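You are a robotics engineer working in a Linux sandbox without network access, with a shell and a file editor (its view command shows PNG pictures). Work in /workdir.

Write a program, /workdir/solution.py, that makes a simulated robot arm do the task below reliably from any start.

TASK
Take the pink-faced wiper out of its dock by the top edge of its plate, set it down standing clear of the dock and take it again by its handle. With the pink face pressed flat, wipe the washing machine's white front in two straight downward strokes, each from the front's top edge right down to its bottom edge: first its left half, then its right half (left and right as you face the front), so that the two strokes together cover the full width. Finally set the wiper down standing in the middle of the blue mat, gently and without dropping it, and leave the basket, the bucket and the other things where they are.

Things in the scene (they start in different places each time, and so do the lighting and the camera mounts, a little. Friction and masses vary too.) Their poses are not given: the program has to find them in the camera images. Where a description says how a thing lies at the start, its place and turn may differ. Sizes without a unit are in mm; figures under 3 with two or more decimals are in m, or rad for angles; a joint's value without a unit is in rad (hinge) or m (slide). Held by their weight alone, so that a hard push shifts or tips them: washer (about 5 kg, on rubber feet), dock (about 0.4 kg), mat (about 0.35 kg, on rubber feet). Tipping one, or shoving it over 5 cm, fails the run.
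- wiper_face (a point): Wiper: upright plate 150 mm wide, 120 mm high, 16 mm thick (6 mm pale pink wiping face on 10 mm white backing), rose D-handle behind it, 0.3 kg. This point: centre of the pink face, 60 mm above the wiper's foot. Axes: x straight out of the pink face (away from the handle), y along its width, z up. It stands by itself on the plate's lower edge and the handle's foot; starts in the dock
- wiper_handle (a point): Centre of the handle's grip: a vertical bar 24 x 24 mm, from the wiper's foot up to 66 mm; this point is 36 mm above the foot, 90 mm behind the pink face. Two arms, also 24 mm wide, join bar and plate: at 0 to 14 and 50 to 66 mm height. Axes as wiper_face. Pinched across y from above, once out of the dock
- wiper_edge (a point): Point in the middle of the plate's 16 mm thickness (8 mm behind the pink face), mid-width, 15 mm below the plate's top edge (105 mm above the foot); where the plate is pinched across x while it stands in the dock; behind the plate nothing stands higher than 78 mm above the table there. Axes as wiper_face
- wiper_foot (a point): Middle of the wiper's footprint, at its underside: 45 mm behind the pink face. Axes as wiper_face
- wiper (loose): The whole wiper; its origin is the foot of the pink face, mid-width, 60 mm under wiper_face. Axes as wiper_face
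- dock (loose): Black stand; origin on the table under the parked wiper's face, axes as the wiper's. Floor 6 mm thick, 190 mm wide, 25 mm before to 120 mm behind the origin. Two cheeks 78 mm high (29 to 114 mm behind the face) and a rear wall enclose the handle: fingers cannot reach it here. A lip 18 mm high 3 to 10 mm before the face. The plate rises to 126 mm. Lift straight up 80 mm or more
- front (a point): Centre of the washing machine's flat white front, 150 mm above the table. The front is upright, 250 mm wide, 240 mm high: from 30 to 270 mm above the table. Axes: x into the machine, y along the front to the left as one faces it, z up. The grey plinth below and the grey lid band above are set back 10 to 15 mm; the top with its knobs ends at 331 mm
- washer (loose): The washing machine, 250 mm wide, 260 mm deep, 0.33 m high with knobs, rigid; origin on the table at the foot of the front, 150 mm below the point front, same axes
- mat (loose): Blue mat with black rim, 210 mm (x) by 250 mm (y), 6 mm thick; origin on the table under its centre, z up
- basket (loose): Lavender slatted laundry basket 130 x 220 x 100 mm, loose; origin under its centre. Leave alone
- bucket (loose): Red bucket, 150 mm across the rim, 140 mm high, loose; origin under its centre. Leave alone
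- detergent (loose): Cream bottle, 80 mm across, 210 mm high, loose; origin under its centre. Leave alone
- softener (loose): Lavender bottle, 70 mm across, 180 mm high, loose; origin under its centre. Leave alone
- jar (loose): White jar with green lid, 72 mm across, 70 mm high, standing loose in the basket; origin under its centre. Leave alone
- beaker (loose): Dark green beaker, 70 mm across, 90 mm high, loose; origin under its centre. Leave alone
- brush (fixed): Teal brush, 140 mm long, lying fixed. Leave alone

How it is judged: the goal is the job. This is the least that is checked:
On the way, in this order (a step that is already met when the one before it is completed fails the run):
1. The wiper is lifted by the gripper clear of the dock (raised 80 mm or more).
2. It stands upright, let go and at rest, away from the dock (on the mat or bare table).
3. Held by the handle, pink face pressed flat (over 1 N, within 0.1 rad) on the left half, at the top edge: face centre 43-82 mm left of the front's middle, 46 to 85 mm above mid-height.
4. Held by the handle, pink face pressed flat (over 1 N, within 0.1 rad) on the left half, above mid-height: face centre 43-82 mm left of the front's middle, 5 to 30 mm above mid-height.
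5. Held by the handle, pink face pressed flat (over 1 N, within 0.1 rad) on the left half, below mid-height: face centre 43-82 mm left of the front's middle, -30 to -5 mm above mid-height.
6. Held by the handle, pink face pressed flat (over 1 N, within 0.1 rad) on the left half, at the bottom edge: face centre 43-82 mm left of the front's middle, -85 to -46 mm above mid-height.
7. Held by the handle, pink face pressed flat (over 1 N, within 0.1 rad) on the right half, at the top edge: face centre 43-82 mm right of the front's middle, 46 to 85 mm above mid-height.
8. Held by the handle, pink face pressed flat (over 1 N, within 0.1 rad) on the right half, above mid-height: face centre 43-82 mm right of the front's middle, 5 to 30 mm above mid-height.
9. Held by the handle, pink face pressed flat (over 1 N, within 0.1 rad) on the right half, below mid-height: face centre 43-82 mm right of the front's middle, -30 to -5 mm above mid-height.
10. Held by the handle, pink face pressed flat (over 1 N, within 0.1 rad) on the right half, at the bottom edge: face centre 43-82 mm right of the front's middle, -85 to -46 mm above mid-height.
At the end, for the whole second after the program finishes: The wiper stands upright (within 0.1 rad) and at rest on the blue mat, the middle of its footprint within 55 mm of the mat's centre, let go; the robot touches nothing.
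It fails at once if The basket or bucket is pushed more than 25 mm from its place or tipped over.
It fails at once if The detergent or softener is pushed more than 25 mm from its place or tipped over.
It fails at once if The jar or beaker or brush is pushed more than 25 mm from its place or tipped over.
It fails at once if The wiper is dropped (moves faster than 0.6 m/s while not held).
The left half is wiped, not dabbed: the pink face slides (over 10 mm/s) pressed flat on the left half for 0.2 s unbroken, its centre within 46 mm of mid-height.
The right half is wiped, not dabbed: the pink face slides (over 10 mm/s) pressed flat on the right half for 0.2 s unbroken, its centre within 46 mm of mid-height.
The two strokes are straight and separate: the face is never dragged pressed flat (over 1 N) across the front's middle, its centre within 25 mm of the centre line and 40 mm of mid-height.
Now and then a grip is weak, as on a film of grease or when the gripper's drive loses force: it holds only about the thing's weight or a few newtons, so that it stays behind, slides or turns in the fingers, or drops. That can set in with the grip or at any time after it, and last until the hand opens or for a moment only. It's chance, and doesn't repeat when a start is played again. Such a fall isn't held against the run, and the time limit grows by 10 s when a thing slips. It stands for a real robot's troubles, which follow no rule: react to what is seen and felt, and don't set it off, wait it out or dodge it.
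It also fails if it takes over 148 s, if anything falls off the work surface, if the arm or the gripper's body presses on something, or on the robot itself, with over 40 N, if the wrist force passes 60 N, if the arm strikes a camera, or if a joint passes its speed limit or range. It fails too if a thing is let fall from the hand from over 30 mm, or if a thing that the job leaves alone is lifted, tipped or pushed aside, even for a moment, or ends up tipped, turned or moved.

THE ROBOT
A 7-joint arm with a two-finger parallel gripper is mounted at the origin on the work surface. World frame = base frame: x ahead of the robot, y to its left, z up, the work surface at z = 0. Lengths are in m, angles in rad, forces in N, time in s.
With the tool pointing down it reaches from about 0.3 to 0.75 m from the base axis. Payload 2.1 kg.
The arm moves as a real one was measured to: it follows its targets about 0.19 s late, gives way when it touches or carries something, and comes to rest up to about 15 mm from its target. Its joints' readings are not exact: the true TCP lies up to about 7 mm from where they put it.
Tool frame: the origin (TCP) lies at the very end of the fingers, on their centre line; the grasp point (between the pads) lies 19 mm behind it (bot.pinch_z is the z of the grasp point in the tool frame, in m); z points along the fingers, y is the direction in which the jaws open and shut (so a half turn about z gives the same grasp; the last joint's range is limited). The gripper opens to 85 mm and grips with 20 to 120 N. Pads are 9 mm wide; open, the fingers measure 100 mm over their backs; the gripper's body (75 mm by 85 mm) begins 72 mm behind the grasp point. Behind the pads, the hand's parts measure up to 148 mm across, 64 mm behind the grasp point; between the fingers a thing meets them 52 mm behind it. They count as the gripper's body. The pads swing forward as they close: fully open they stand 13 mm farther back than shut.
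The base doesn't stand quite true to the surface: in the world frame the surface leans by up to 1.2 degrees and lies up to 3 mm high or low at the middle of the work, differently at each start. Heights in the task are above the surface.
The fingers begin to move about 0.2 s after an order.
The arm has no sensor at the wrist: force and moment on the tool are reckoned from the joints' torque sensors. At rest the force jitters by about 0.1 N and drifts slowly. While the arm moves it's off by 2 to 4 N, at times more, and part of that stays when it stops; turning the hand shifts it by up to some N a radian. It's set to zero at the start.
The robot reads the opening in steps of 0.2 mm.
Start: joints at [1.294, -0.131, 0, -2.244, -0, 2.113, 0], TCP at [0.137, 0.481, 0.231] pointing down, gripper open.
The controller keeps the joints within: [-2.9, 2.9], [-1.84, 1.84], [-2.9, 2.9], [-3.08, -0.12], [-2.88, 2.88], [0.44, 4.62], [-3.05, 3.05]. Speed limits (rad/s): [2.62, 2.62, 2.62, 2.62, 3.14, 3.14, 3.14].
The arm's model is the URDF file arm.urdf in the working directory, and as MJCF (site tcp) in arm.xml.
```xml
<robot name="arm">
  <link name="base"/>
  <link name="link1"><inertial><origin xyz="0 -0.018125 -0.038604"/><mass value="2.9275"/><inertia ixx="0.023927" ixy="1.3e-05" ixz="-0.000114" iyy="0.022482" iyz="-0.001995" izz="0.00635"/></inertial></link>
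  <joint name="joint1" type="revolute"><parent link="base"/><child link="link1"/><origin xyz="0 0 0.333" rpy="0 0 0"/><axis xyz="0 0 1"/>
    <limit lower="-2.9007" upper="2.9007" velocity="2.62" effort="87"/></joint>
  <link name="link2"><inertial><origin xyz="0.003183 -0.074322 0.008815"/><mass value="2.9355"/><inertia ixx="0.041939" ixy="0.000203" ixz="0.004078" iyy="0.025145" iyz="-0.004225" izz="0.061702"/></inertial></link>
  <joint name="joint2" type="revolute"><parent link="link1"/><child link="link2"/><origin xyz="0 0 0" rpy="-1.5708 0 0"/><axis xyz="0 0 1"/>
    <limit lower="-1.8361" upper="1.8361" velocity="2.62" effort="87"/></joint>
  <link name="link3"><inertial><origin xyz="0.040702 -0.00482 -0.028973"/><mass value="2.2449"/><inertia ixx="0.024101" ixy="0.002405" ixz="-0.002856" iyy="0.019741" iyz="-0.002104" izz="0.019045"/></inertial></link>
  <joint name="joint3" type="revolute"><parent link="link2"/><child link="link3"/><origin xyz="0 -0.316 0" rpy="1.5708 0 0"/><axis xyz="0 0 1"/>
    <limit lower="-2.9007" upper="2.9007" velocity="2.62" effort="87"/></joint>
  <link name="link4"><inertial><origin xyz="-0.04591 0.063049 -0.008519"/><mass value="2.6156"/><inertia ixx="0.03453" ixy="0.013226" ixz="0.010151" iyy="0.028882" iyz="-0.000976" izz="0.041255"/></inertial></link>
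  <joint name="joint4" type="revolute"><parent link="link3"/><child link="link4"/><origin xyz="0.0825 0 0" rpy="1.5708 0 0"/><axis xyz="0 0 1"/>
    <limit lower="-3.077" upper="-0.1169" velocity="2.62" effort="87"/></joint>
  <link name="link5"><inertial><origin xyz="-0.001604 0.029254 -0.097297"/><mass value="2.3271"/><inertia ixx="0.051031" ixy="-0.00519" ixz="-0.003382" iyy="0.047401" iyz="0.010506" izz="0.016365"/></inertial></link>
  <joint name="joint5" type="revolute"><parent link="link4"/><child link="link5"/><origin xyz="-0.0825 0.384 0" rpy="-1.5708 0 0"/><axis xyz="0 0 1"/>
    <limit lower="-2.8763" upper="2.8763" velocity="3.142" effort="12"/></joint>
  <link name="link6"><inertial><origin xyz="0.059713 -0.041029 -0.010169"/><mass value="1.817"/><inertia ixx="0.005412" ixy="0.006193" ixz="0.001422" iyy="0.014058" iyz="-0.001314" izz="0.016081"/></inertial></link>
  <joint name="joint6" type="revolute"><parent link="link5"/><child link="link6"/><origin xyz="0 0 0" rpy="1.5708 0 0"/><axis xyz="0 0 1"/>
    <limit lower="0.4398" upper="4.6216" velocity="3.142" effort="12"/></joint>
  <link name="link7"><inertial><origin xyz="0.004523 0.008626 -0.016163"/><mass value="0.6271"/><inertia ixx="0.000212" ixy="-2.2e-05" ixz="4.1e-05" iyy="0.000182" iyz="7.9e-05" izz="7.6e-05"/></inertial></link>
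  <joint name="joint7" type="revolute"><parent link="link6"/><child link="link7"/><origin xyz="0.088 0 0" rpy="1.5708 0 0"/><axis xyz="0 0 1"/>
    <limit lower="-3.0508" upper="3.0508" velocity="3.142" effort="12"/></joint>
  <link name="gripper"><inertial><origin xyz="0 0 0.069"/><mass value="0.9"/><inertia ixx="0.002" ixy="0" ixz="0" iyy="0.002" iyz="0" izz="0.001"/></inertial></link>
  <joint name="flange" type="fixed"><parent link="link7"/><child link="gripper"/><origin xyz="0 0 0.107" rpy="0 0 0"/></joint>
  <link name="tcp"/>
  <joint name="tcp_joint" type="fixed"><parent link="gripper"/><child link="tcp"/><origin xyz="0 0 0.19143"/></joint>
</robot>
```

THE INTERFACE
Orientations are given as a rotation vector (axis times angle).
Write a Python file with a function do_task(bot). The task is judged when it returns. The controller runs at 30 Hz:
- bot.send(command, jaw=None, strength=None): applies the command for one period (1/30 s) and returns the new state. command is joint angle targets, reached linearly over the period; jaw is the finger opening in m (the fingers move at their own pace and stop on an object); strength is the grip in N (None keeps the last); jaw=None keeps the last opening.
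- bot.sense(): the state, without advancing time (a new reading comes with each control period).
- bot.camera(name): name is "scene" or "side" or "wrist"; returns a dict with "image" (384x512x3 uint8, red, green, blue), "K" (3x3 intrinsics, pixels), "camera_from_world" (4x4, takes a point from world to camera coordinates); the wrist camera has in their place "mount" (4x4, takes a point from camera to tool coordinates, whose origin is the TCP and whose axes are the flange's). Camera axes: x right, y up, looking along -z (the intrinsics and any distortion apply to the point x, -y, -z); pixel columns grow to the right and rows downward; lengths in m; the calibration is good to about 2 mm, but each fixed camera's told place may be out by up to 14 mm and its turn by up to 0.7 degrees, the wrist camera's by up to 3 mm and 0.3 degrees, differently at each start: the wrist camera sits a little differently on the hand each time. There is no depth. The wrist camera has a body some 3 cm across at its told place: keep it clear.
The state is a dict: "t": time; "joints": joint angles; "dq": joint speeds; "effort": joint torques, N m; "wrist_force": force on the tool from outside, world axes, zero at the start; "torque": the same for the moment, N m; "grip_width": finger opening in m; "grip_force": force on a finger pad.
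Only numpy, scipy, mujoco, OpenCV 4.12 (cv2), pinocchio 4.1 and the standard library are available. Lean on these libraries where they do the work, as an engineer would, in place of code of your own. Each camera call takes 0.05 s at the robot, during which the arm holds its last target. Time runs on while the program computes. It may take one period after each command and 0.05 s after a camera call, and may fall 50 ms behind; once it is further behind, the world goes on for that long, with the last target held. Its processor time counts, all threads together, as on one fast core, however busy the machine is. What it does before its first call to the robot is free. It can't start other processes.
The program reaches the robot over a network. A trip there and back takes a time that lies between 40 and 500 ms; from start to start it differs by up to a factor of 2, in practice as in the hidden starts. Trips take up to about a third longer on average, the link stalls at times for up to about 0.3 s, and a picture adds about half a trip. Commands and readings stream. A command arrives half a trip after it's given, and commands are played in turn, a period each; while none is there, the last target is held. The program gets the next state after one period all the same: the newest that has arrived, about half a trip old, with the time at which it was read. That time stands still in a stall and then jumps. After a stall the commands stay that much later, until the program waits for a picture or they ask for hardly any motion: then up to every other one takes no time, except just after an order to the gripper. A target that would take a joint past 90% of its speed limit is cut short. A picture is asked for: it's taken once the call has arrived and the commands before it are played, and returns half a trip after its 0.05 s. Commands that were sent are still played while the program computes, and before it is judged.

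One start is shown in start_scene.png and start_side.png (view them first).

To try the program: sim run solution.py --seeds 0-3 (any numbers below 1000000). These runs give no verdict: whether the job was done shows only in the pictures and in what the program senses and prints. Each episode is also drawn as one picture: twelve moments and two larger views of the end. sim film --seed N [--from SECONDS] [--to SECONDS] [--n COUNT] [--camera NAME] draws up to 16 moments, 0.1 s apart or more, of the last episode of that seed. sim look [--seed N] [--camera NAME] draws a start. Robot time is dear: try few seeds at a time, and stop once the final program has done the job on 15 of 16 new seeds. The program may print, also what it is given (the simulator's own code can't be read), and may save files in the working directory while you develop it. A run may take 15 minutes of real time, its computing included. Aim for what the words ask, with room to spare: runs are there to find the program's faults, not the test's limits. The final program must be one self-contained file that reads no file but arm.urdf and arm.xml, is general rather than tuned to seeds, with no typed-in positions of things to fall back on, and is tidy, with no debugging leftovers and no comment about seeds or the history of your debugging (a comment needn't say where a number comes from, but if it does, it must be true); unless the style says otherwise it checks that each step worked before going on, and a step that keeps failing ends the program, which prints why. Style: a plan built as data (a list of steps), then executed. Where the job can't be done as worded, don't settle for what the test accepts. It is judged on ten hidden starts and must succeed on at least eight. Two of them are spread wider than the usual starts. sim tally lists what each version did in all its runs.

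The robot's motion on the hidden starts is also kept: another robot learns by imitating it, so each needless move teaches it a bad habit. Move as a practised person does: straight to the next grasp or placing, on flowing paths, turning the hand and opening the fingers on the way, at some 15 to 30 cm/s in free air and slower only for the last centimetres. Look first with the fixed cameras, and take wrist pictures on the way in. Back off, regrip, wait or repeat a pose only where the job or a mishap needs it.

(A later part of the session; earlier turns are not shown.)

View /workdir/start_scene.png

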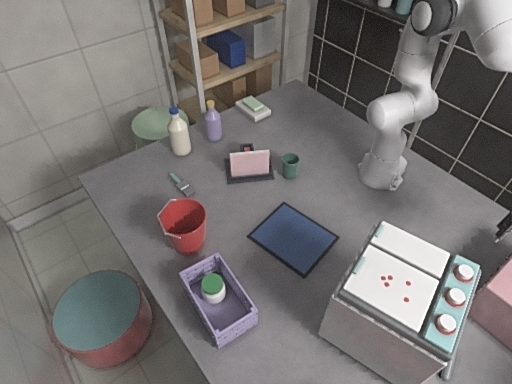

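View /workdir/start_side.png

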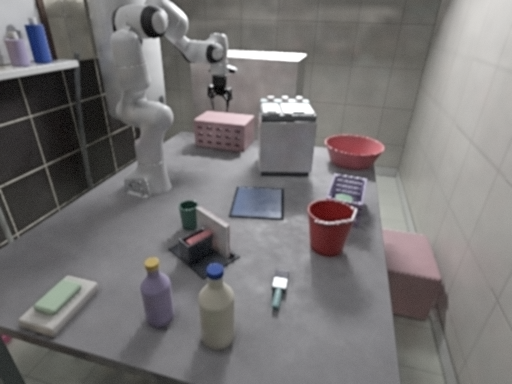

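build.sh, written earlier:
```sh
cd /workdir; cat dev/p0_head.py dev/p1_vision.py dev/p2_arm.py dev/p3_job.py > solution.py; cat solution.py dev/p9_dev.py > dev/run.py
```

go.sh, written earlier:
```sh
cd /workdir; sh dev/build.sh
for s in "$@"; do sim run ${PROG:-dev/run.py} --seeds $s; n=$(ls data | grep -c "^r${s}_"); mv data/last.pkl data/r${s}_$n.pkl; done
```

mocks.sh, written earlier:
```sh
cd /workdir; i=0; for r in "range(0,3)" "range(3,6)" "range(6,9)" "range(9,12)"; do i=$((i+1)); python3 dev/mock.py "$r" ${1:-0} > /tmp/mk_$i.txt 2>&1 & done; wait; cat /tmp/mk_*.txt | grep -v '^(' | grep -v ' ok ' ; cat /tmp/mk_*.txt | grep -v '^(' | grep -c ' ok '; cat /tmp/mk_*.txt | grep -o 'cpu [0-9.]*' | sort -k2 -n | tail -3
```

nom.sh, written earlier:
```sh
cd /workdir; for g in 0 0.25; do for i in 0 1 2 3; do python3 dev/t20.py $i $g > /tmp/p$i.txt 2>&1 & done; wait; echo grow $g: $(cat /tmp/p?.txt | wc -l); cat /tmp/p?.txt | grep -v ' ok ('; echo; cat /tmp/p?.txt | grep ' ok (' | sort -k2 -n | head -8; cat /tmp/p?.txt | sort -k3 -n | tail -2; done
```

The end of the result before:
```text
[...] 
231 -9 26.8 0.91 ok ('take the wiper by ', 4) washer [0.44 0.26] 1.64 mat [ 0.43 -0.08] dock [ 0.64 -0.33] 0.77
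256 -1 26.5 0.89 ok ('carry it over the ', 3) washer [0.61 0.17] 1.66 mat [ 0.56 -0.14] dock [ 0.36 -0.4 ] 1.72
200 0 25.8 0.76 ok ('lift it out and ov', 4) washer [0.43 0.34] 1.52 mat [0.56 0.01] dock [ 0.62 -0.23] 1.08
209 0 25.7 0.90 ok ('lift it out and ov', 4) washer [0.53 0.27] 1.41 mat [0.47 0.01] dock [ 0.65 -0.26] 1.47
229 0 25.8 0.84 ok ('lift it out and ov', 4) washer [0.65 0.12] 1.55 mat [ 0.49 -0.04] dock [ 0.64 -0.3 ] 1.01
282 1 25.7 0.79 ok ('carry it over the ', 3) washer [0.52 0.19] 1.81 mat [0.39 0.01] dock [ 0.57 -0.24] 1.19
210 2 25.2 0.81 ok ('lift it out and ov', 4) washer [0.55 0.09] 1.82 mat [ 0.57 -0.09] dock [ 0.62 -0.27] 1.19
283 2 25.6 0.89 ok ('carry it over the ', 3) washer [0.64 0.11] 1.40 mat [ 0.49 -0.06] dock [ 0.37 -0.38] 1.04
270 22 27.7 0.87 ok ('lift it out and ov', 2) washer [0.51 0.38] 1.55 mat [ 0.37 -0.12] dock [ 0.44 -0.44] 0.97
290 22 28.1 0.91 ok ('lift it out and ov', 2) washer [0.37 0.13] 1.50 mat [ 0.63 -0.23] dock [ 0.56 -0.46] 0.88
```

```bash
cd /workdir && python3 - <<'E'
import sys; sys.path.insert(0,'dev'); from ed import *
sub('dev/p3_job.py',[("itertools.product((1, 0.4), sorted","itertools.product((1, 0.4, 0.15), sorted"),("0.002 / care ** 2 and","0.002 / care and")])
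E
sh dev/build.sh; sh dev/nom.sh | cut -c1-120
```

```text
grow 0: 104
103 -2 25.9 0.86 ok-high ('carry it over the ', 3) washer [0.62 0.08] 1.89 mat [ 0.57 -0.13] dock [ 0.4  -0.32] 1.37
222 -5 25.6 0.87 ok-high ('carry it over the ', 3) washer [0.57 0.12] 1.87 mat [ 0.53 -0.05] dock [ 0.39 -0.35] 1.21
274 22 20.4 0.78 ok-high GIVEN UP ('lift it out and ov', 2) washer [0.65 0.14] 1.84 mat [ 0.54 -0.04] dock [ 0.54 -0.26]

295 1 25.5 0.78 ok ('carry it over the ', 3) washer [0.56 0.17] 1.90 mat [ 0.45 -0.02] dock [ 0.57 -0.28] 1.48
280 4 25.8 0.85 ok ('carry it over the ', 3) washer [0.57 0.22] 1.86 mat [ 0.54 -0.05] dock [ 0.46 -0.33] 0.98
282 4 25.8 0.79 ok ('carry it over the ', 3) washer [0.52 0.19] 1.79 mat [ 0.42 -0.  ] dock [ 0.55 -0.26] 1.19
220 7 25.0 0.78 ok ('carry it over the ', 3) washer [0.6  0.13] 1.90 mat [ 0.55 -0.05] dock [ 0.54 -0.28] 1.63
227 9 26.1 0.80 ok ('carry it over the ', 3) washer [0.57 0.17] 1.61 mat [ 0.49 -0.17] dock [ 0.51 -0.36] 1.60
271 10 26.8 0.86 ok ('carry it over the ', 3) washer [0.59 0.15] 1.58 mat [ 0.59 -0.12] dock [ 0.47 -0.44] 1.00
240 11 26.4 0.87 ok ('carry it over the ', 3) washer [0.62 0.15] 1.64 mat [ 0.57 -0.15] dock [ 0.43 -0.36] 1.40
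265 13 25.7 0.83 ok ('carry it over the ', 3) washer [0.6  0.12] 1.82 mat [ 0.53 -0.08] dock [ 0.63 -0.3 ] 1.15
270 22 27.2 0.86 ok ('lift it out and ov', 2) washer [0.51 0.34] 1.58 mat [ 0.4  -0.11] dock [ 0.45 -0.42] 1.01
290 22 27.3 0.84 ok ('lift it out and ov', 2) washer [0.4  0.14] 1.54 mat [ 0.61 -0.19] dock [ 0.54 -0.45] 0.94
grow 0.25: 98
103 22 20.3 0.87 ok-high GIVEN UP ('lift it out and ov', 2) washer [0.65 0.05] 1.94 mat [ 0.58 -0.15] dock [ 0.38 -0.31]
227 5 26.2 0.80 ok-high ('carry it over the ', 3) washer [0.59 0.17] 1.59 mat [ 0.48 -0.19] dock [ 0.52 -0.36] 1.71
271 -12 26.8 0.86 ok-high ('carry it over the ', 3) washer [0.61 0.14] 1.55 mat [ 0.61 -0.13] dock [ 0.46 -0.46] 0.95
295 -5 25.7 0.78 ok-high ('carry it over the ', 3) washer [0.57 0.17] 1.95 mat [ 0.43 -0.01] dock [ 0.59 -0.26] 1.56
220 -8 25.1 0.79 ok-high ('carry it over the ', 3) washer [0.62 0.12] 1.95 mat [ 0.55 -0.05] dock [ 0.55 -0.25] 1.74
240 5 21.3 0.87 FAIL carry it over the mat: there is no clear way for the hand ('wipe the right hal', 3) washer [0.64 0.
280 -3 25.9 0.85 ok-high ('carry it over the ', 3) washer [0.58 0.23] 1.90 mat [ 0.55 -0.05] dock [ 0.45 -0.32] 0.93
222 -12 25.5 0.88 ok-high ('carry it over the ', 3) washer [0.59 0.1 ] 1.91 mat [ 0.53 -0.05] dock [ 0.37 -0.34] 1.22

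231 -9 26.8 0.91 ok ('take the wiper by ', 4) washer [0.44 0.26] 1.64 mat [ 0.43 -0.08] dock [ 0.64 -0.33] 0.77
265 -3 28.2 1.10 ok ('carry it over the ', 3) washer [0.61 0.1 ] 1.85 mat [ 0.53 -0.08] dock [ 0.67 -0.28] 1.14
256 -1 26.5 0.89 ok ('carry it over the ', 3) washer [0.61 0.17] 1.66 mat [ 0.56 -0.14] dock [ 0.36 -0.4 ] 1.72
200 0 25.8 0.76 ok ('lift it out and ov', 4) washer [0.43 0.34] 1.52 mat [0.56 0.01] dock [ 0.62 -0.23] 1.08
209 0 25.7 0.90 ok ('lift it out and ov', 4) washer [0.53 0.27] 1.41 mat [0.47 0.01] dock [ 0.65 -0.26] 1.47
229 0 25.8 0.84 ok ('lift it out and ov', 4) washer [0.65 0.12] 1.55 mat [ 0.49 -0.04] dock [ 0.64 -0.3 ] 1.01
282 1 25.7 0.79 ok ('carry it over the ', 3) washer [0.52 0.19] 1.81 mat [0.39 0.01] dock [ 0.57 -0.24] 1.19
210 2 25.2 0.81 ok ('lift it out and ov', 4) washer [0.55 0.09] 1.82 mat [ 0.57 -0.09] dock [ 0.62 -0.27] 1.19
290 22 28.1 0.91 ok ('lift it out and ov', 2) washer [0.37 0.13] 1.50 mat [ 0.63 -0.23] dock [ 0.56 -0.46] 0.88
265 -3 28.2 1.10 ok ('carry it over the ', 3) washer [0.61 0.1 ] 1.85 mat [ 0.53 -0.08] dock [ 0.67 -0.28] 1.14
```

```bash
cd /workdir && sed -e "s/^for s,d in D.items():/for s,d in [(k,v) for k,v in D.items() if k==240]:/" -e "s/^    out='ok'; import io,contextlib/    _fc=Job.first_clear\n    def fc(self,ws,ih):\n        sys.stderr.write(str([round(1e3*_fc(self,[w],ih)[1]) for w in ws])+'\\\\n'); return _fc(self,ws,ih)\n    Job.first_clear=fc\n    out='ok'; import io,contextlib/" dev/t20.py > dev/t21.py; for i in 0 1 2 3; do python3 dev/t21.py $i 0.25; done
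```

```text
240 5 21.3 0.87 FAIL carry it over the mat: there is no clear way for the hand ('wipe the right hal', 3) washer [0.64 0.14] 1.63 mat [ 0.58 -0.17] dock [ 0.41 -0.36] 1.46
[83, 80, 77, 75]
[3, 4, 5, 5]
[83, 80, 77, 75]
[83, 80, 77, 75]
[84, 83, 84]
[3, 4, 5, 5]
[3, 4, 5, 5]
[-25, -13, -3]
```

```bash
cd /workdir && sed -i 's/(0.018, 0.03), (0.008, 0.05)\]/(0.018, 0.03), (0.009, 0.1)]/' dev/p3_job.py && sh dev/build.sh; sh dev/nom.sh | cut -c1-90 | grep -v "lift it out"; sh dev/mocks.sh 2 | grep -v ' 4 front\| 4 dock'; python3 - <<'E'
import sys; sys.path.insert(0,'dev'); from ed import *
sub('dev/p9_dev.py',[("m[:, 3].min(), m[:, 3].max())); _conf","m[:, 3].min(), m[:, 3].max()), 'up %.1f' % r[:, 5].min()); _conf")])
E
sh dev/go.sh 222 274; sim tally | tail -2
```

```text
grow 0: 104
103 -2 25.8 0.86 ok-high ('carry it over the ', 3) washer [0.62 0.08] 1.89 mat [ 0.57 -0.1
222 -5 25.8 0.87 ok-high ('carry it over the ', 3) washer [0.57 0.12] 1.87 mat [ 0.53 -0.0

295 1 25.9 0.80 ok ('carry it over the ', 3) washer [0.56 0.17] 1.90 mat [ 0.45 -0.02] doc
280 4 26.0 0.85 ok ('carry it over the ', 3) washer [0.57 0.22] 1.86 mat [ 0.54 -0.05] doc
282 4 25.8 0.79 ok ('carry it over the ', 3) washer [0.52 0.19] 1.79 mat [ 0.42 -0.  ] doc
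220 7 25.4 0.78 ok ('carry it over the ', 3) washer [0.6  0.13] 1.90 mat [ 0.55 -0.05] doc
227 9 26.3 0.80 ok ('carry it over the ', 3) washer [0.57 0.17] 1.61 mat [ 0.49 -0.17] doc
240 10 26.3 0.87 ok ('carry it over the ', 3) washer [0.62 0.15] 1.64 mat [ 0.57 -0.15] do
271 11 26.7 0.86 ok ('carry it over the ', 3) washer [0.59 0.15] 1.58 mat [ 0.59 -0.12] do
265 13 26.2 0.83 ok ('carry it over the ', 3) washer [0.6  0.12] 1.82 mat [ 0.53 -0.08] do
grow 0.25: 98
227 5 26.4 0.80 ok-high ('carry it over the ', 3) washer [0.59 0.17] 1.59 mat [ 0.48 -0.19
271 -8 26.9 0.86 ok-high ('carry it over the ', 3) washer [0.61 0.14] 1.55 mat [ 0.61 -0.1
295 -5 26.1 0.80 ok-high ('carry it over the ', 3) washer [0.57 0.17] 1.95 mat [ 0.43 -0.0
220 -8 25.5 0.79 ok-high ('carry it over the ', 3) washer [0.62 0.12] 1.95 mat [ 0.55 -0.0
280 -3 26.1 0.85 ok-high ('carry it over the ', 3) washer [0.58 0.23] 1.90 mat [ 0.55 -0.0
222 -12 25.8 0.88 ok-high ('carry it over the ', 3) washer [0.59 0.1 ] 1.91 mat [ 0.53 -0.

231 -9 26.8 0.91 ok ('take the wiper by ', 4) washer [0.44 0.26] 1.64 mat [ 0.43 -0.08] do
265 -2 25.9 0.82 ok ('carry it over the ', 3) washer [0.61 0.1 ] 1.85 mat [ 0.53 -0.08] do
240 -1 26.4 0.87 ok ('carry it over the ', 3) washer [0.64 0.14] 1.63 mat [ 0.58 -0.17] do
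256 -1 26.7 0.89 ok ('carry it over the ', 3) washer [0.61 0.17] 1.66 mat [ 0.56 -0.14] do
282 1 25.8 0.79 ok ('carry it over the ', 3) washer [0.52 0.19] 1.81 mat [0.39 0.01] dock 
0 1 front the wiper lies where the hand cannot take it [] 2s cpu 0.2 [-0.098  -0.0499]
110
cpu 15.7
cpu 16.0
cpu 16.1
seed 222: ran (37.65 s, 0.35 s of it while the program computed)
  peaks (forces smoothed over 0.04 s; joint_speed as a share of its limit): {'wrist_N': 11.41, 'joint_speed': 0.37}
  printed:
    0.0 washer [0.5801 0.1086 1.8843] mat [ 0.5366 -0.0681  0.2488] dock [ 0.406  -0.3635  1.2341] clutter 5
    6.4   wiper q=0.91 [ 0.     -0.     -0.0001  0.0015 -0.0008  0.0009]
    11.4   in hand q=0.84 [-0.0008 -0.0015  0.0013  0.0009 -0.0069  0.0011]
    12.8   down [ 0.0008  0.0015  0.0002  0.0023 -0.0013  0.0023] [ 0.1891 -0.5728  7.1235]
    16.1   wiper q=0.93 [ 0.0042  0.0005 -0.0019  0.0054  0.0031 -0.004 ]
    20.0   in hand q=0.81 [ 0.0012 -0.0015  0.0025 -0.0015  0.006  -0.015 ]
    25.9   in hand q=0.79 [ 0.     -0.0001  0.      0.0008 -0.0003 -0.0017]
    25.9   stroke x -0.7..-0.9 y 62.1..62.7 z 220.0..77.3 F 5.2..9.6 up -4.9
    left wiped: 62 to 63 mm off the middle, 5 to 10 N
    31.9   in hand q=0.91 [-0.     -0.     -0.0001 -0.001   0.0012  0.0002]
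    31.9   stroke x -1.1..-1.7 y -53.9..-52.7 z 219.9..87.9 F 5.0..9.1 up -7.2
    right wiped: 53 to 54 mm off the middle, 5 to 9 N
    33.9   down [-0.0007 -0.0006 -0.0011 -0.0018 -0.0041  0.0038] [-0.3477 -1.3868  4.3994]
    36.2   wiper q=0.95 [ 0.0005 -0.0006  0.0008  0.0079  0.0011  0.0043]
    parked: 0 mm from the middle of the mat
    36.2 final [-0.0003 -0.0001  0.0046] tilt 0.006
    Done: both halves are wiped and the wiper stands on the mat.
seed 222 drawn, picture: /workdir/pics/film_32_222.png
1 run
seed 274: ran (30.63 s, 0.4 s of it while the program computed)
  peaks (forces smoothed over 0.04 s; joint_speed as a share of its limit): {'wrist_N': 11.49, 'joint_speed': 0.29}
  printed:
    0.0 washer [0.6477 0.1535 1.877 ] mat [ 0.5433 -0.0351  0.3019] dock [ 0.547  -0.261   1.4122] clutter 5
    6.2   wiper q=0.92 [ 0.0004 -0.0001 -0.0011 -0.003  -0.0029  0.002 ]
    11.0   in hand q=0.79 [-0.0008 -0.0005  0.0016 -0.0014 -0.0053  0.0052]
    12.4   down [ 0.0009 -0.0001 -0.001   0.0011 -0.0019  0.0004] [-0.9026  0.8435  6.2021]
    16.0   wiper q=0.87 [-0.001  -0.     -0.0003  0.0017  0.0061 -0.0046]
    19.9   in hand q=0.81 [ 0.0011 -0.0004  0.0017 -0.0033  0.0061  0.0006]
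    not right wiped: a thing that must be left alone is in the way of the stroke
    25.2   in hand q=0.94 [ 0.      0.     -0.0002 -0.0021  0.0011  0.0009]
    25.2   stroke x -2.0..-2.1 y 62.1..63.7 z 219.2..76.4 F 5.6..10.0 up -5.4
    left wiped: 62 to 64 mm off the middle, 6 to 10 N
    26.9   down [-0.001  -0.0004 -0.0005 -0.0015 -0.0018  0.002 ] [ 0.2789 -1.4973  4.348 ]
    29.1   wiper q=0.83 [ 0.0001 -0.0012  0.0002  0.0029  0.0046 -0.0048]
    parked: 1 mm from the middle of the mat
    29.1 final [-0.0011 -0.0009  0.0059] tilt 0.003
    The wiper stands on the mat, but the front is not wholly wiped.
seed 274 drawn, picture: /workdir/pics/film_33_274.png
1 run
version 12, dev/run.py: 2 runs, on seeds 222,274; peak wrist force 12 N, highest fall 0 mm, largest shift of a thing to be left alone 0 mm
The program as it stands hasn't run.
```

```bash
cd /workdir && python3 - <<'E'
import sys; sys.path.insert(0,'dev'); from ed import *
sub('dev/p3_job.py',[('''            self.done.discard("undocked")
''','''            self.done.discard("undocked")
        elif self.stands():
            self.done.add("undocked")
''')])
E
sh dev/build.sh; sed -n '60,160p;285,335p;470,660p' solution.py
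```

```bash
cd /workdir && sed -n '/^# -* grips, clearance/,/^    def set_down/p' solution.py; grep -n -i "seed\|debug\|todo\|pickle\|open(" solution.py; wc -l solution.py
```

```text
def tilt(T):
    """Angle between T's z axis and the vertical, up or down."""
    return np.arccos(min(abs(T[2, 2]), 1))


def wrap(angle):
    return (angle + np.pi) % (2 * np.pi) - np.pi


def norm(v):
    return np.sqrt(np.einsum("...i,...i", v, v))


def spread(half, step):
    n = int(round(half / step))
    return np.arange(-n, n + 1) * step


# ---------------------------------------------------------------- models

TABLE, BLACK, GREY, WHITE, LID, PINK, ROSE, RED, BLUE, TEAL, GREEN, LILAC, CREAM, HAND = range(14)
# Paints of rank 0 and 1 look darker than any higher rank in every light.
RANK = np.array([{BLACK: 0, GREY: 1, BLUE: 2}.get(paint, 3) for paint in range(HAND + 1)])
# Ranges of redness, blueness and brightness relative to the picture's median.
COLOURS = {LID: ((-.025, .04), (-.045, .025), (1.5, 9)),
           PINK: ((.04, .135), (-.018, .045), (.5, 9)),
           ROSE: ((.11, .42), (-.04, .07), (.3, 9)),
           RED: ((.18, 2), (-.15, .15), (0, 9)),
           BLUE: ((-.25, -.025), (.04, .3), (.25, 9)),
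           TEAL: ((-.2, -.03), (-.03, .03), (.95, 9)),
           GREEN: ((-.7, -.06), (-.09, -.005), (.15, 1.05)),
           LILAC: ((.012, .2), (.055, .3), (.3, 9)),
           CREAM: ((-.005, .09), (-.16, -.03), (.9, 9))}


def thinned(samples, count):
    """Up to count (x, y, z, paint) samples of each paint that can be told by its colour."""
    samples = np.random.default_rng(0).permutation(samples)
    return np.vstack([samples[samples[:, 3] == paint][:count] for paint in COLOURS])


class Body:
    """Painted boxes (paint, x0, x1, y0, y1, z0, z1 in mm), sampled on edges, faces and around."""

    def __init__(self, boxes, step, least=1, edges_above=-1):
        boxes = np.array(boxes, float)
        self.paint = boxes[:, 0].astype(int)
        self.lo, self.hi = boxes[:, 1::2] / 1000, boxes[:, 2::2] / 1000
        edges, skin, halo = [], [], []
        for paint, lo, hi in zip(self.paint, self.lo, self.hi):
            counts = np.maximum(least, np.round(1000 * (hi - lo) / step))
            ticks = [a + (np.arange(n) + 0.5) / n * (b - a) for a, b, n in zip(lo, hi, counts)]
            ends, beyond = list(zip(lo, hi)), list(zip(lo - 0.012, hi + 0.012))
            for k, axis in enumerate(np.eye(3)):
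                def grid(on_axis, off_axis):
                    return itertools.product(*off_axis[:k], on_axis[k], *off_axis[k + 1:])
                edges += [(*p, *axis) for p in grid(ticks, ends) if p[2] > edges_above]
                skin += [(*p, paint) for p in grid(ends, ticks)]
                halo += [(*p, paint) for p in grid(ticks, beyond)]
        self.edge, self.tangent = np.hsplit(np.array(edges), 2)
        self.skin, self.halo = thinned(skin, 130), thinned(halo, 60)
        self.corners = np.array([p for lo, hi in zip(self.lo, self.hi)
                                 for p in itertools.product(*zip(lo, hi))])

    def distance(self, points):
        """Distance from points in the body's frame to the body (negative inside)."""
        beyond = np.maximum(self.lo - points[:, None], points[:, None] - self.hi)
        return (norm(np.maximum(beyond, 0)) + np.minimum(beyond.max(2), 0)).min(1)


class Vessel(Body):
    """An upright round thing; its painted part is seen as a slimmer square column."""

    def __init__(self, paint, width, height, painted):
        r = 0.36 * width
        super().__init__([(paint, -r, r, -r, r, 0, painted)], step=width / 6)
        self.radius, self.height = width / 2000, height / 1000

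    def distance(self, points):
        return np.hypot(np.maximum(norm(points[:, :2]) - self.radius, 0),
                        np.maximum(points[:, 2] - self.height, 0))


WIPER_BOXES = [(PINK, -6, 0, -75, 75, 0, 120), (WHITE, -16, -6, -75, 75, 0, 120),
               (ROSE, -102, -78, -12, 12, 0, 66), (ROSE, -78, -16, -12, 12, 0, 14),
               (ROSE, -78, -16, -12, 12, 50, 66)]
WIPER = Body(WIPER_BOXES, step=9)
# In the hand its short edges are crisp, but its lower edge is easily taken for the washer's.
HELD_WIPER = Body(WIPER_BOXES, step=11, least=5, edges_above=0)
DOCK = Body([(BLACK, -120, 25, -95, 95, 0, 6), (BLACK, 3, 10, -85, 85, 6, 18),
             (BLACK, -114, -29, 18, 26, 6, 78), (BLACK, -114, -29, -26, -18, 6, 78),
             (BLACK, -120, -112, -26, 26, 6, 78)], step=16)
WASHER = Body([(WHITE, 0, 260, -125, 125, 30, 270), (GREY, 10, 250, -114, 114, 0, 30),
               (GREY, 15, 258, -122, 122, 270, 298), (LID, 16, 188, 37, 114, 298, 308),
               (LID, 16, 188, -114, 26, 298, 308), (TEAL, 197, 253, -120, 120, 298, 312)],
              step=18)
WASHER_BULK = Body([(WHITE, 0, 260, -125, 125, 0, 270), (WHITE, 12, 260, -125, 125, 270, 315),
                    (WHITE, 200, 260, -125, 125, 315, 331)], step=300)
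MAT = Body([(BLACK, -105, 105, -125, 125, 0, 5.8), (BLUE, -95, 95, -115, 115, 1, 6)], step=18)
BASKET = Body([(LILAC, -65, 65, -110, 110, 0, 100)], step=25)
VESSELS = [Vessel(RED, 150, 145, 140), Vessel(GREEN, 70, 90, 90),
    results = []
    for start in starts:
        total, weight = np.zeros(len(shifts)), 0.0
        for view, camera in cameras:
            placed = seen_from(camera, {**others, body: start})
            local = apply(placed[body], samples[:, :3])
            pixels = view.project(local)
            depth, met, _ = cast(view.rays(pixels), placed)
            seen = np.where(on_body, depth > local[:, 2] - 0.0007, ~np.isin(met, body.paint))
            seen &= view.contains(pixels, 2) & (local[:, 2] > 0.03)
            moved = (shifts @ camera[:3, :3])[:, None]
            for paint in set(paints[seen & on_body].tolist()):
                mine = seen & (paints == paint)
                inside = on_body[mine]
                n = np.count_nonzero(inside)
                value = sample(view.likeness(paint), view.project(moved + local[mine]))
                total += n ** 0.5 * (value @ np.where(inside, 1 / n, -1 / max(len(inside) - n, 1)))
                weight += n ** 0.5
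        total /= max(weight, 6)
        k = np.argmax(total - 0.2 * norm(shifts))
        results.append((total[k], nudged(start, shifts[k])))
    return sorted(results, key=lambda result: -result[0])


def in_reach(points):
    return (norm(points[:, :2]) < 0.98) & (points[:, 0] > 0.15)


def patches(view, camera, body, paint, height, others, region):
    """Middles of patches in a region that could be a body's paint, taken to lie at a height."""
    mask = (view.likeness(paint) > 0.5).astype(np.uint8)
    fringe = 5 if paint == PINK else 3  # the outline of anything red looks pink
    for operation, size in ((cv2.MORPH_OPEN, fringe), (cv2.MORPH_CLOSE, 13)):
        mask = cv2.morphologyEx(mask, operation, np.ones((size, size), np.uint8))
    _, _, stats, middles = cv2.connectedComponentsWithStats(mask)
    area, rays = stats[1:, cv2.CC_STAT_AREA], view.rays(middles[1:])
    depth = (height - camera[2, 3]) / (rays @ camera[2, :3])
    points = apply(camera, rays * depth[:, None])
    painted = body.paint == paint
    full = norm(body.hi[painted].max(0) - body.lo[painted].min(0))
    width = stats[1:, [cv2.CC_STAT_WIDTH, cv2.CC_STAT_HEIGHT]].max(1) * depth / view.focal[0]
    near = (width > 0.25 * full) & region(points)
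    near &= cast(rays, seen_from(camera, others))[0] > depth - 0.04
    return list(points[near][np.argsort(-area[near])][:4])


def around_patches(cameras, body, paint, anchor, period, others, region=in_reach):
    """For each patch of a paint, level poses at all headings that put the anchor point on it."""
    spots = []
    for view, camera in cameras:
        for spot in patches(view, camera, body, paint, anchor[2], others, region):
    return np.mean(list(quality.values())), T @ pose(x[:3], x[3:])


LEVEL_MOVES = twists((0.035, 0.007), (0.035, 0.007), 0, 0, 0, (0.15, 0.05))
NEAR_MOVES = twists((0.024, 0.004), (0.024, 0.004), (0.024, 0.006), 0, 0, (0.04, 0.04))
TILT_MOVES = twists(*[(0.008, 0.008)] * 3, (0.2, 0.067), (0.2, 0.067), (0.067, 0.067))
SLIP_MOVES = twists((0.009, 0.003), (0.009, 0.003), (0.002, 0.002), 0, 0, (0.09, 0.03))

Match = namedtuple("Match", "merit quality poses")
NO_MATCH = Match(0, 0, None)


def merit(match):
    return match.merit


def best_match(cameras, parts, starts, others, rivals=3, half=0.03, moves=LEVEL_MOVES):
    """Colour search from the starts; the edges decide among the best distinct results.

    parts are bodies posed in a level frame; the first leads the colour search. The match
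    holds the share of edges that agree and that frame's pose as each camera has it."""
    body, seat = next(iter(parts.items()))
    kept = []
    for score, T in colour_search(cameras, body, [T @ seat for T in starts], half, others):
        gaps = [difference(T, other) for _, other in kept]
        if all(norm(gap[:3]) > 3 * half or norm(gap[3:]) > 20 * half for gap in gaps):
            kept.append((score, T))
        if len(kept) == rivals:
            break
    matches = [NO_MATCH]
    middle = body.skin[:, :3].mean(0)
    for _, T in [result for result in kept if result[0] > 0.6 * kept[0][0]]:
        turned = [nudged(T @ pose(middle), turn=a * Z) @ pose(-middle)
                  for a in spread(4 * half, 4 * half)]
        score, T = colour_search(cameras, body, turned, half / 2, others)[0]
        T, fits = T @ inverse(seat), []
        for view, camera in cameras:
            T = edge_vote(view, camera, parts, T, moves, others)
            fits.append(rigid_fit(view, camera, parts, T, np.repeat([0.01, 0.02], 3), (3, 2),
                                  others))
        quality = np.mean([quality for quality, _ in fits])
        matches.append(Match(quality + 0.5 * score, quality, [T for _, T in fits]))
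    return max(matches, key=merit)


def best_of_patches(cameras, parts, groups, others):
    """The best match, each patch's group of starts getting a hearing of its own."""
    return max((best_match(cameras, parts, starts, others) for starts in groups),
               key=merit, default=NO_MATCH)


def refine_wiper(view, camera, wiper, moves, others):
    """Edge agreement and pose of a wiper that is close to where it is thought to be."""
    level = pose(apply(wiper, WIPER_MIDDLE))
    parts = {WIPER: inverse(level) @ wiper}
    T = edge_vote(view, camera, parts, level, moves, others)
    quality, T = rigid_fit(view, camera, parts, T, np.repeat([0.01, 0.02], 3), (4, 3, 2), others)
    return quality, T @ parts[WIPER]


def right_way_up(view, camera, wiper, expected, others):
    """A lying plate looks the same end for end: the handle's colour tells which way it lies."""
    if tilt(wiper) < 1.2:
        return wiper
    pixels = np.mgrid[:view.size[0]:5, :view.size[1]:5].reshape(2, -1).T
    rose = 2 * sample(view.likeness(ROSE), pixels[None])[0] - 1

    def support(T):
        paint = cast(view.rays(pixels), seen_from(camera, {**others, WIPER: T}))[1]
        return rose[paint == ROSE].sum() - norm(difference(T, expected)[3:])

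    return max(wiper, wiper @ pose(2 * FACE, np.pi * X), key=support)


def search_wiper(cameras, expected, others):
    """The best match for a wiper that stands, leans or lies near the place expected."""
    def near(points):
        return norm((points - apply(expected, WIPER_MIDDLE))[:, :2]) < 0.3

    def judged(quality, T):
        colour = colour_search(cameras, WIPER, [T], 0.002, others, 1)[0][0]
        return Match(quality + 0.5 * colour, quality, [T])

    matches = []
    for rest in RESTS + LEANS:
        starts = []
        for paint, point in ((ROSE, HANDLE_MIDDLE), (PINK, FACE)):
            starts += itertools.chain(*around_patches(cameras, WIPER, paint, apply(rest, point),
                                                      2 * np.pi, others, near))
        match = best_match(cameras, {WIPER: rest}, starts, others)
        if match.poses:
            matches.append(judged(match.quality, match.poses[0] @ rest))
    if not matches:
        return NO_MATCH
    matches.sort(key=merit)
    for _ in range(2):
        if max(matches, key=merit).quality < 0.8:
            matches += [judged(*refine_wiper(*cameras[0], match.poses[0], TILT_MOVES, others))
                        for match in matches[-3:]]
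    best = max(matches, key=merit)
    return best._replace(poses=[right_way_up(*cameras[0], best.poses[0], expected, others)])


def wiper_in_hand(view, in_hand, hand):
    """Edge agreement and tool-frame pose of the held wiper, which may have slid or turned."""
    pads = view.tool @ pose(-PINCH * Z, np.pi / 2 * X)  # x and y lie in the pads' plane
    camera, others = inverse(pads) @ view.pose, seen_from(pads, hand)
    seat = inverse(pads) @ view.tool @ in_hand
    parts = {HELD_WIPER if tilt(pads @ seat) < 0.3 else WIPER: seat}
    T = edge_vote(view, camera, parts, np.eye(4), SLIP_MOVES, others)
    quality, T = rigid_fit(view, camera, parts, T, [0.005, 0.005, 0.003, 0.01, 0.01, 0.05],
                           (4, 3, 2), others)
    if quality < 0.62:
        starts = [pose(rotvec=a * Z) for a in spread(2.2, 0.1)]
        for half in (0.012, 0.03):
            match = best_match([(view, camera)], {WIPER: seat}, starts, others, 6, half, SLIP_MOVES)
            if match.quality > quality:
                quality, T = match.quality, match.poses[0]
    return quality, inverse(view.tool) @ pads @ T @ seat


class World:
    """The table's lean, the things on it and the cameras' errors, filtered over pictures.

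    world[body] is a pose as the arm's readings put it at the latest wrist picture."""

    SLOT = {WASHER: 3, MAT: 6, DOCK: 9, "scene": 12, "side": 18, "wrist": 24}
    FIXED_ERROR = np.repeat([0.009, 0.007], 3)
    WRIST_ERROR = np.repeat([0.003, 0.005], 3)

    def __init__(self, views):
        self.x = np.zeros(30)
        self.frame = np.eye(4)
        cameras = [(view, view.pose) for view in views.values()]
        hints = [{} for _ in views]

        def before_washer(points):
            return in_reach(points) & (apply(inverse(hints[0][WASHER]), points)[:, 0] < 0.1)

        for name, body, parts, paint, anchor, period in (
                ("washer", WASHER, {}, TEAL, [0.225, 0, 0.312], 2 * np.pi),
                ("mat", MAT, {}, BLUE, [0, 0, MAT_TOP], np.pi),
                ("docked wiper", DOCK, {WIPER: DOCK_SEAT}, PINK, [0, 0, 0.070], 2 * np.pi)):
            parts = {**parts, body: np.eye(4)}
            groups = around_patches(cameras, next(iter(parts)), paint, anchor, period, hints[0],
                                    in_reach if body is WASHER else before_washer)
            match = best_of_patches(cameras, parts, groups, hints[0])
            if match.quality < 0.3:
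                raise Failure(f"the {name} is not in sight")
            self.x[self.SLOT[body]:][:3] = *match.poses[0][:2, 3], heading(match.poses[0])
            for hint, T in zip(hints, match.poses):
                hint.update({part: T @ P for part, P in parts.items()})
        sigma = np.r_[0.002, 0.012, 0.012, np.tile([0.03, 0.03, 0.15], 3),
                      self.FIXED_ERROR, self.FIXED_ERROR, self.WRIST_ERROR]
        self.information = np.diag(sigma ** -2.0)
        self.update(views, hints, {}, docked=True, trust=0.12)
        self.scene = views["scene"]
        self.clutter = seen_from(self.camera("scene", self.scene, self.x),
                                 self.find_clutter(self.cameras(views)))

    def __getitem__(self, body):
        if body in self.clutter:
            return self.frame @ self.camera("scene", self.scene, self.x) @ self.clutter[body]
        return self.frame @ self.things(self.x)[body]

    def bodies(self):
        return {body: self[body] for body in (WASHER, MAT, DOCK, *self.clutter)}

    def table(self):
        return self.frame @ self.surface(self.x)

    def cameras(self, views):
        return [(view, self.frame @ self.camera(name, view, self.x))
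                for name, view in views.items()]

    def find_clutter(self, cameras):
        found = {}
        groups = around_patches(cameras, BASKET, LILAC, BASKET.hi[0] * Z / 2, np.pi, {})
        match = best_of_patches(cameras, {BASKET: np.eye(4)}, groups, {})
        if match.poses:
            found[BASKET] = match.poses[0]
        for body in VESSELS:
            groups = around_patches(cameras, body, body.paint[0], body.hi[0] * Z / 2, 0.1, found)
            starts = [self.surface(self.x) @ T for T, in groups]
            for score, T in colour_search(cameras, body, starts, 0.03, {})[:1]:
                if score > 0.2:
                    found[body] = colour_search(cameras, body, [T], 0.015, {}, 3)[0][1]
        return found

    @staticmethod
    def surface(x):
```

```text
# ---------------------------------------------------------------- grips, clearance, routes

# The tool's pose in the wiper's frame, the jaws' width and how unwelcome the grip is.
Grip = namedtuple("Grip", "tool width cost", defaults=[0])
DOWN = pose(rotvec=np.pi * X) @ pose(PINCH * Z)
HALF_TURN = pose(rotvec=np.pi * Z)


def handle_grip(lean, height):
    """Across the handle's bar, the hand leaning back from the plate."""
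    return Grip(pose([-0.090, 0, height], -lean * Y) @ HALF_TURN @ DOWN, 0.024)


def plate_grip(y, height, lean):
    """Across the plate's thickness, the hand leaning towards the wiper's +y side."""
    return Grip(pose([-0.008, y, height], -lean * X) @ pose(rotvec=-np.pi / 2 * Z) @ DOWN, 0.016)


def either_way(grips):
    return [grip._replace(tool=grip.tool @ T) for grip in grips for T in (np.eye(4), HALF_TURN)]


# The middle of the top edge is best; further along it the fingers can avoid a close neighbour.
EDGE_GRIPS = either_way([plate_grip(y, 0.105, 0)._replace(cost=25 * abs(y))
                         for y in (0, -0.03, 0.03, -0.05, 0.05)])
# Leaning back keeps the wrist and its camera off the washer at the foot of a stroke.
HANDLE_GRIP = handle_grip(0.38, 0.045)
# Gripped at the bar's top, the fingers' knuckles stay above the basket's rim.
HIGH_HANDLE_GRIP = handle_grip(0.38, 0.064)
# Grips all round the handle and the plate's rim, for a wiper that has fallen over.
RESCUE_GRIPS = EDGE_GRIPS[:2] + either_way(
    [handle_grip(lean, 0.036) for lean in (0.1, 0.38, 0.65, 0.85, 1.05, 1.3, 1.57, 2, 2.63, 3.4)]
    + [plate_grip(side * 0.056, height, side * lean) for side in (-1, 1) for height, lean in
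       ((0.101, 0.75), (0.101, 1.0), (0.080, 1.57), (0.019, 2.3), (0.015, np.pi))])

LOOK_DISTANCE = 0.09
# Spheres (x, y, z, radius) that cover the forearm's links.
LINK_SPHERES = {"link6": np.array([(88, 30, 0, 55), (88, -20, 0, 52), (0, 0, 10, 58)]) / 1000,
                "link5": np.array([(0, 75, 0, 60), (0, 75, -90, 48), (0, 45, -150, 55),
                                   (0, 0, -225, 63)]) / 1000,
                "link4": np.array([(0, 0, 0, 85), (-82, 95, 0, 68)]) / 1000}
WIPER_POINTS = np.vstack([WIPER.corners[:24], WIPER.edge[::6]])


def hand_spheres(opening):
    """Spheres that cover the hand and its camera; the first four are the fingertips."""
    w, back = 500 * opening, 13 * (opening / 0.085) ** 2.5
    finger = [(w + 5, -9, 8), (w + 8, -30, 10), (w + 10, -52, 13), (w + 19, -74, 15),
              (w / 2 + 35, -95, 16), (52, -116, 19)]
    return np.array([(0, s * y, z - back, r) for y, z, r in finger for s in (-1, 1)]
                    + [(0, 0, -125, 44), (0, 0, -168, 48), (-69, 17, -172, 26),
                       (0, 0, -225, 55), (50, 50, -215, 36)]) / 1000


OPEN_HAND, SHUT_HAND = hand_spheres(OPENING), hand_spheres(HANDLE_GRIP.width)


def placed_spheres(T, spheres):
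    return np.column_stack([apply(T, spheres[:, :3]), spheres[:, 3]])


def forearm_spheres(q):
    KINEMATICS.forward(q)
    return np.vstack([placed_spheres(KINEMATICS.link(name), spheres)
                      for name, spheres in LINK_SPHERES.items()])


def easy_wrist(q):
    """Whether the wrist is bent well away from straight, where joint 5 would whirl."""
    return q[5] < 2.85 and abs(q[4]) < 1.9


def wiper_spheres(T):
    return np.column_stack([apply(T, WIPER_POINTS), np.zeros(len(WIPER_POINTS))])


class Room:
    """Clearances, reach and routes among the things as they are known now."""

    def __init__(self, world, wiper=None):
        self.table = world.table()
        self.solids = {WASHER_BULK: world[WASHER], DOCK: world[DOCK],
                       **{body: world[body] for body in world.clutter}}
        if wiper is not None:
            self.solids[WIPER] = wiper

    def gaps(self, spheres, own_base=False):
        """For each set of spheres, its gaps to the table, the washer and the other solids."""
        spheres = np.array(spheres)
        points = spheres[..., :3].reshape(-1, 3)
        solids = {**self.solids, SHOULDER: np.eye(4)} if own_base else self.solids
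        gaps = [apply(inverse(self.table), points)[:, 2]]
        gaps += [body.distance(apply(inverse(T), points)) for body, T in solids.items()]
        return (np.reshape(gaps, (len(gaps), *spheres.shape[:2])) - spheres[..., 3]).min(2).T

    def cost(self, tool):
        """How awkward it is to go in to a tool pose along the fingers; inf if impossible."""
        if tool[2, 2] > -0.42:
            return np.inf
        poses = [tool, tool @ pose(-LOOK_DISTANCE * Z)]
        hand = np.array([placed_spheres(T, OPEN_HAND) for T in poses])
        gap = self.gaps(hand[:, 4:], True).min()
        if gap < 0.008 or self.gaps(hand[:, :4]).min() < 0.002:
            return np.inf
        postures = [KINEMATICS.posture(T) for T in poses]
        if any(q is None or not easy_wrist(q) for q in postures):
            return np.inf
        gap = min(gap, self.gaps([forearm_spheres(q) for q in postures]).min())
        if gap < 0.008:
            return np.inf
        return tilt(tool) ** 2 + 40 * max(0.035 - gap, 0) + 0.03 * postures[0][6] ** 2

    def route(self, arm, goal, in_hand=None, leave=None, arrive=None):
        """Legs and blend of the shortest clear arc from the arm's reference to the goal.

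        leave is a straight first leg, arrive the start of a slow straight last one."""
        A, B = leave[0] if leave else arm.goal, goal if arrive is None else arrive
        qa, qb = KINEMATICS.solve(A, arm.q, 8), KINEMATICS.posture(B)
        if qb is None:
            raise Failure("a pose is out of reach")
        blend = 0.55 if leave else 0.8
        spheres = OPEN_HAND if in_hand is None else np.vstack([SHUT_HAND, wiper_spheres(in_hand)])

        def via(share, lift):
            T = KINEMATICS.forward(qa + share * (qb - qa))
            T[:3, 3] = A[:3, 3] + share * (B[:3, 3] - A[:3, 3]) + lift * Z
            least = min(0.35, norm(A[:2, 3]), norm(B[:2, 3]))
            T[:2, 3] *= max(1, least / norm(T[:2, 3]))
            return T

        def length(poses):
            return norm(np.diff([T[:3, 3] for T in [A, *poses]], axis=0)).sum()

        def paced(poses):
            """Legs at full speed, or slower where the shoulder or elbow would have to rush."""
            legs, here, q = [], A, qa
            for T in poses:
                before, q = q, KINEMATICS.solve(T, q, 6)
                seconds = np.abs(q - before)[:4].max() / JOINT_RATE + 1e-6
                legs.append((T, min(FAST, (norm((T - here)[:3, 3]) + 1e-4) / seconds)))
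                here = T
            return legs

        arcs = [[via(0.33, 0), via(0.67, 0), B]]
        arcs += [[via(a, lift), via(b, lift), B] for lift in np.arange(0.02, 0.33, 0.025)
                 for a, b in ((0.33, 0.67), (0.2, 0.5), (0.08, 0.5), (0.5, 0.92), (0, 1))]
        first, last = [leave] if leave else [], [] if arrive is None else [(goal, 0.1)]
        ends = self.gaps([placed_spheres(T, spheres) for T in (A, B, arm.goal)], True)

        def follow(start, legs):
            path = Path(start, legs, blend)
            poses = np.array([path(t) for t in np.arange(0, path.duration, 0.1)])
            return poses, self.gaps([placed_spheres(T, spheres) for T in poses], True)

        for care, arc in itertools.product((1, 0.4, 0.15), sorted(arcs, key=length)):
            legs = paced(arc)
            poses, gaps = follow(A, legs)
            # Where an end of the route lies close to a thing, the route may do so too.
            needed = np.clip(0.8 * ends[:2].max(0), 0.015, 0.04)
            for end, T in zip(ends, (A, B)):
                away = norm(poses[:, :3, 3] - T[:3, 3])[:, None]
                needed = np.minimum(needed, 0.8 * end + 0.12 * away)
            needed = np.minimum(care * needed, 1.3 * needed) - 0.002
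            if (gaps < needed).any():
                continue
            # Nor must the bend after the first leg cut close to the things left alone.
            closer = np.minimum(ends.min(0), 0.015) - follow(arm.goal, first + legs)[1].min(0)
            if closer[3:].max() < 0.002 / care and self.arm_follows(poses, qa, care * 0.025):
                return first + legs + last, blend
        raise Failure("there is no clear way for the hand")

    def arm_follows(self, poses, q, margin):
        """Whether the arm can pass through poses 0.1 s apart without haste or contact."""
        forearm = []
        for T in poses:
            before, q = q, KINEMATICS.solve(T, q, 3)
            if not KINEMATICS.reaches(T, q) or np.abs(q - before).max() > 0.19:
                return False
            forearm.append(forearm_spheres(q))
        gaps = self.gaps(forearm).min(1)
        return gaps.min() >= min(margin, gaps[0] - 0.004, gaps[-1] - 0.004)


# ---------------------------------------------------------------- the job

WEIGHT = 2.9
PRESS, DRAG = 9.0, 3.0
DOCK_LIFT, HOVER = 0.125, 0.035
LEFT, RIGHT = 1, -1
WIPED = {LEFT: "left wiped", RIGHT: "right wiped"}
# A stroke's offset from the front's middle and the face centre's last height. All of these
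# take the plate past the front's side and bottom edges; the later ones spare a near neighbour.
STROKES = [(0.0625, 0.079), (0.059, 0.081), (0.056, 0.083), (0.0535, 0.085)]
LIFT_OFFS = [(0.03, 0.012), (0.018, 0.03), (0.009, 0.1)]  # back and up, after a stroke
STROKE_TOP = 0.221
STANDOFF = 0.017
# Slips in the fingers, in rad: one that spoils a stroke, and one that calls for a new grip.
SMALL_SLIP, LARGE_SLIP = 0.06, 0.15


class Job:
    """The skills that the plan's steps call, and what is known and achieved so far."""

    def __init__(self, bot):
        self.arm = Arm(bot, self.watch)
        self.done, self.given_up = set(), set()
        self.world = None
        self.wiper = None  # its pose when let go, or where it was last held
        self.untouched = True  # it still stands in the dock as at the start
        self.lost = False  # it has to be searched for
        self.grip = self.in_hand = None
        self.place = None  # where it is to be set down
        self.leave = None  # a straight leg with which the next motion must begin
        self.unloaded = np.zeros(3)  # the force reading before a contact
        self.stroke = None  # (milestone, readings) of a stroke still to be confirmed

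    # ------------------------------------------------------------ senses

    def watch(self):
        """Notice a lost grip, and record the face during a stroke."""
        if self.grip is None:
            return
        state = self.arm.state
        self.wiper = self.arm.tool @ self.in_hand
        if state["grip_width"] < 0.007:
            self.forget_grip()
            self.lost = True
            raise Failure("the wiper slipped out of the fingers")
        if self.stroke:
            self.stroke[1].append(self.face_reading())

    def face_reading(self):
        """The face's centre and the force that it exerts, in the washer's frame."""
        washer = self.world[WASHER]
        return np.append(apply(inverse(washer) @ self.wiper, FACE),
                         (self.unloaded - self.arm.force) @ washer[:3, :3])

    def wrist_picture(self):
        view = self.arm.picture("wrist")
        return view, {hand_outline(self.arm.state["grip_width"]): view.tool}

    def look_at_grip(self):
        """Measure how the wiper sits in the hand; return its slip (12 mm count as 0.1 rad)."""
        view, hand = self.wrist_picture()
        self.watch()
        self.unloaded = self.arm.force
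        quality, seen = wiper_in_hand(view, self.in_hand, hand)
        if quality < 0.45:
            return np.inf
        pinch = inverse(self.in_hand) @ pose(-PINCH * Z)
        slip = difference(seen @ pinch, self.in_hand @ pinch)
        self.hold_as(seen)
        self.world.look(view, {**hand, WIPER: self.wiper})
        return max(norm(slip[:3]) / 0.12, abs(slip[4]))

    def look_at_wiper(self):
        """Measure the free wiper's pose from close by."""
        view, hand = self.wrist_picture()
        if self.untouched:
            self.world.look(view, hand, docked=True)
            self.wiper = self.world[DOCK] @ DOCK_SEAT
        others = {**self.world.bodies(), **hand}
        quality, seen = refine_wiper(view, view.pose, self.wiper, NEAR_MOVES, others)
        self.lost = quality < 0.55
        if self.lost:
            raise Failure("the wiper is not where it should be")
        self.wiper = right_way_up(view, view.pose, seen, seen, others)
        if self.wiper is not seen:
            raise Failure("the wiper is the other way up")
        if not self.untouched:
            self.world.look(view, {**hand, WIPER: seen})

    def confirm_stroke(self):
        """A stroke counts if the face bore on the front, in line, from top to bottom."""
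        milestone, readings = self.stroke
        self.stroke = None
        _, y, z, force, _, upward = np.transpose(readings)
        end = np.argmax(z < 0.090) + 1
        if end == 1 and upward.min() < -12:
            self.give_up(milestone)
            return
        if z[0] < 0.210 or end == 1:
            raise Failure("the stroke fell short of an edge")
        offset, force = np.abs(y[:end]), force[:end]
        if force.min() < 1.5 or offset.min() < 0.050 or offset.max() > 0.075:
            raise Failure("the face did not stay pressed and in line")
        self.done.add(milestone)
        print(f"{milestone}: {1000 * offset.min():.0f} to {1000 * offset.max():.0f} mm off the "
              f"middle, {force.min():.0f} to {force.max():.0f} N")

    def give_up(self, milestone):
        print(f"not {milestone}: a thing that must be left alone is in the way of the stroke")
        self.given_up.add(milestone)
        self.done.add(milestone)

    def stands(self):
        return (inverse(self.world.table()) @ self.wiper)[2, 2] > np.cos(0.1)

    def off_centre(self):
        return norm(apply(inverse(self.world[MAT]) @ self.wiper, FOOT)[:2])

    def parked(self):
        return self.stands() and self.off_centre() < 0.03

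    def at_dock(self):
        points = apply(inverse(self.world[DOCK]) @ self.wiper, WIPER_POINTS)
        return DOCK.distance(points).min() < 0.012

    # ------------------------------------------------------------ hand and motion

    def hold_as(self, in_hand):
        self.in_hand = in_hand
        self.wiper = self.arm.tool @ in_hand
        self.arm.loads["weight"] = (WEIGHT * Z, apply(in_hand, WIPER_MIDDLE))

    def forget_grip(self):
        self.grip = self.in_hand = self.stroke = None
        self.arm.loads.clear()

    def go(self, goal, arrive=None):
        room = Room(self.world, None if self.grip else self.wiper)
        legs, blend = room.route(self.arm, goal, self.in_hand, self.leave, arrive)
        self.leave = None
        self.arm.move(legs, blend)

    def close(self):
        self.arm.jaw = 0.0

    def let_go(self):
        """Open the hand; the next motion begins by drawing the fingers back."""
        depth = 0.05 if self.grip and self.grip.width < HANDLE_GRIP.width else 0.065
        self.forget_grip()
        self.arm.jaw = OPENING
        self.arm.relax()
        self.arm.hold(0.1)
        self.leave = (self.arm.goal @ pose(-depth * Z), NEAR)

    def places(self, rest, turns, offsets):
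        """Poses on the mat as (cost, pose); the middle and the washer's heading are best."""
        mat, room = self.world[MAT], Room(self.world)
        facing = mat @ pose(MAT_TOP * Z, (heading(self.world[WASHER]) - heading(mat)) * Z)
        poses = [(0.4 * abs(turn) + 12 * norm(offset), facing @ pose(offset, turn * Z) @ rest)
                 for offset in offsets for turn in turns]
        gaps = room.gaps([wiper_spheres(T) for _, T in poses])[:, 1:].min(1)
        return [option for option, gap in zip(poses, gaps) if gap > 0.012]

    # ------------------------------------------------------------ skills

    def survey(self):
        self.world = World({name: self.arm.picture(name) for name in ("scene", "side")})
        self.wiper = self.world[DOCK] @ DOCK_SEAT
        self.done.add("surveyed")

    def take(self, grips):
        """Go in to the easiest of the grips, looking on the way, and close the hand."""
        arm, room = self.arm, Room(self.world)
        grip = min(grips, key=lambda g: (g.cost + room.cost(self.wiper @ g.tool),
                                         KINEMATICS.posture(self.wiper @ g.tool) is None))
        self.go(self.wiper @ grip.tool @ pose(-LOOK_DISTANCE * Z))
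        self.look_at_wiper()
        goal = self.wiper @ grip.tool
        self.untouched = False
        arm.move([(goal @ pose(-0.012 * Z), NEAR), (goal, SLOW)], 0.45, at_end=self.close)
        firm = arm.hold(1.6, lambda: arm.state["grip_force"] > 0.4 * GRIP_STRENGTH)
        if not firm or abs(arm.state["grip_width"] - grip.width) > 0.006:
            raise Failure("the fingers have no firm hold")
        self.grip = grip
        self.hold_as(inverse(grip.tool))
        lift = DOCK_LIFT if "undocked" not in self.done or self.at_dock() else 0.03
        self.leave = (nudged(goal, lift * Z), 0.2)

    def take_handle(self):
        gap = min(self.best_stroke(side, inverse(HANDLE_GRIP.tool))[2] for side in WIPED)
        self.take([HANDLE_GRIP if gap > -0.003 else HIGH_HANDLE_GRIP])

    def carry_to_mat(self, final):
        """Bring the wiper over a standing place where the hand has room at its handle."""
        room, best = Room(self.world), (np.inf, None)
        offsets = np.array([0 * X, X, -X, Y, -Y]) * (0.012 if final else 0.035)
        options = self.places(STANDING, spread(0.9, 0.3), offsets)
        for cost, T in sorted(options, key=lambda option: option[0]):
            if cost < best[0]:
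                cost += room.cost(T @ inverse(self.in_hand))
                cost += 0 if final else room.cost(T @ HANDLE_GRIP.tool)
                best = min(best, (cost, T), key=lambda option: option[0])
        if best[1] is None:
            raise Failure("the hand has no room on the mat")
        self.carry_to(best[1])

    def carry_to(self, place):
        """Hover over a place and check the grip there."""
        self.go(nudged(place, HOVER * Z) @ inverse(self.in_hand))
        on_mat = inverse(self.world[MAT]) @ place
        spoilt = self.look_at_grip() > SMALL_SLIP and self.stroke
        self.place = self.world[MAT] @ on_mat
        if spoilt or norm(difference(self.wiper, self.place)[3:]) > 0.4:
            raise Failure("the wiper moved in the fingers")
        if self.stroke:
            self.confirm_stroke()

    def set_down(self):
1573 solution.py
```

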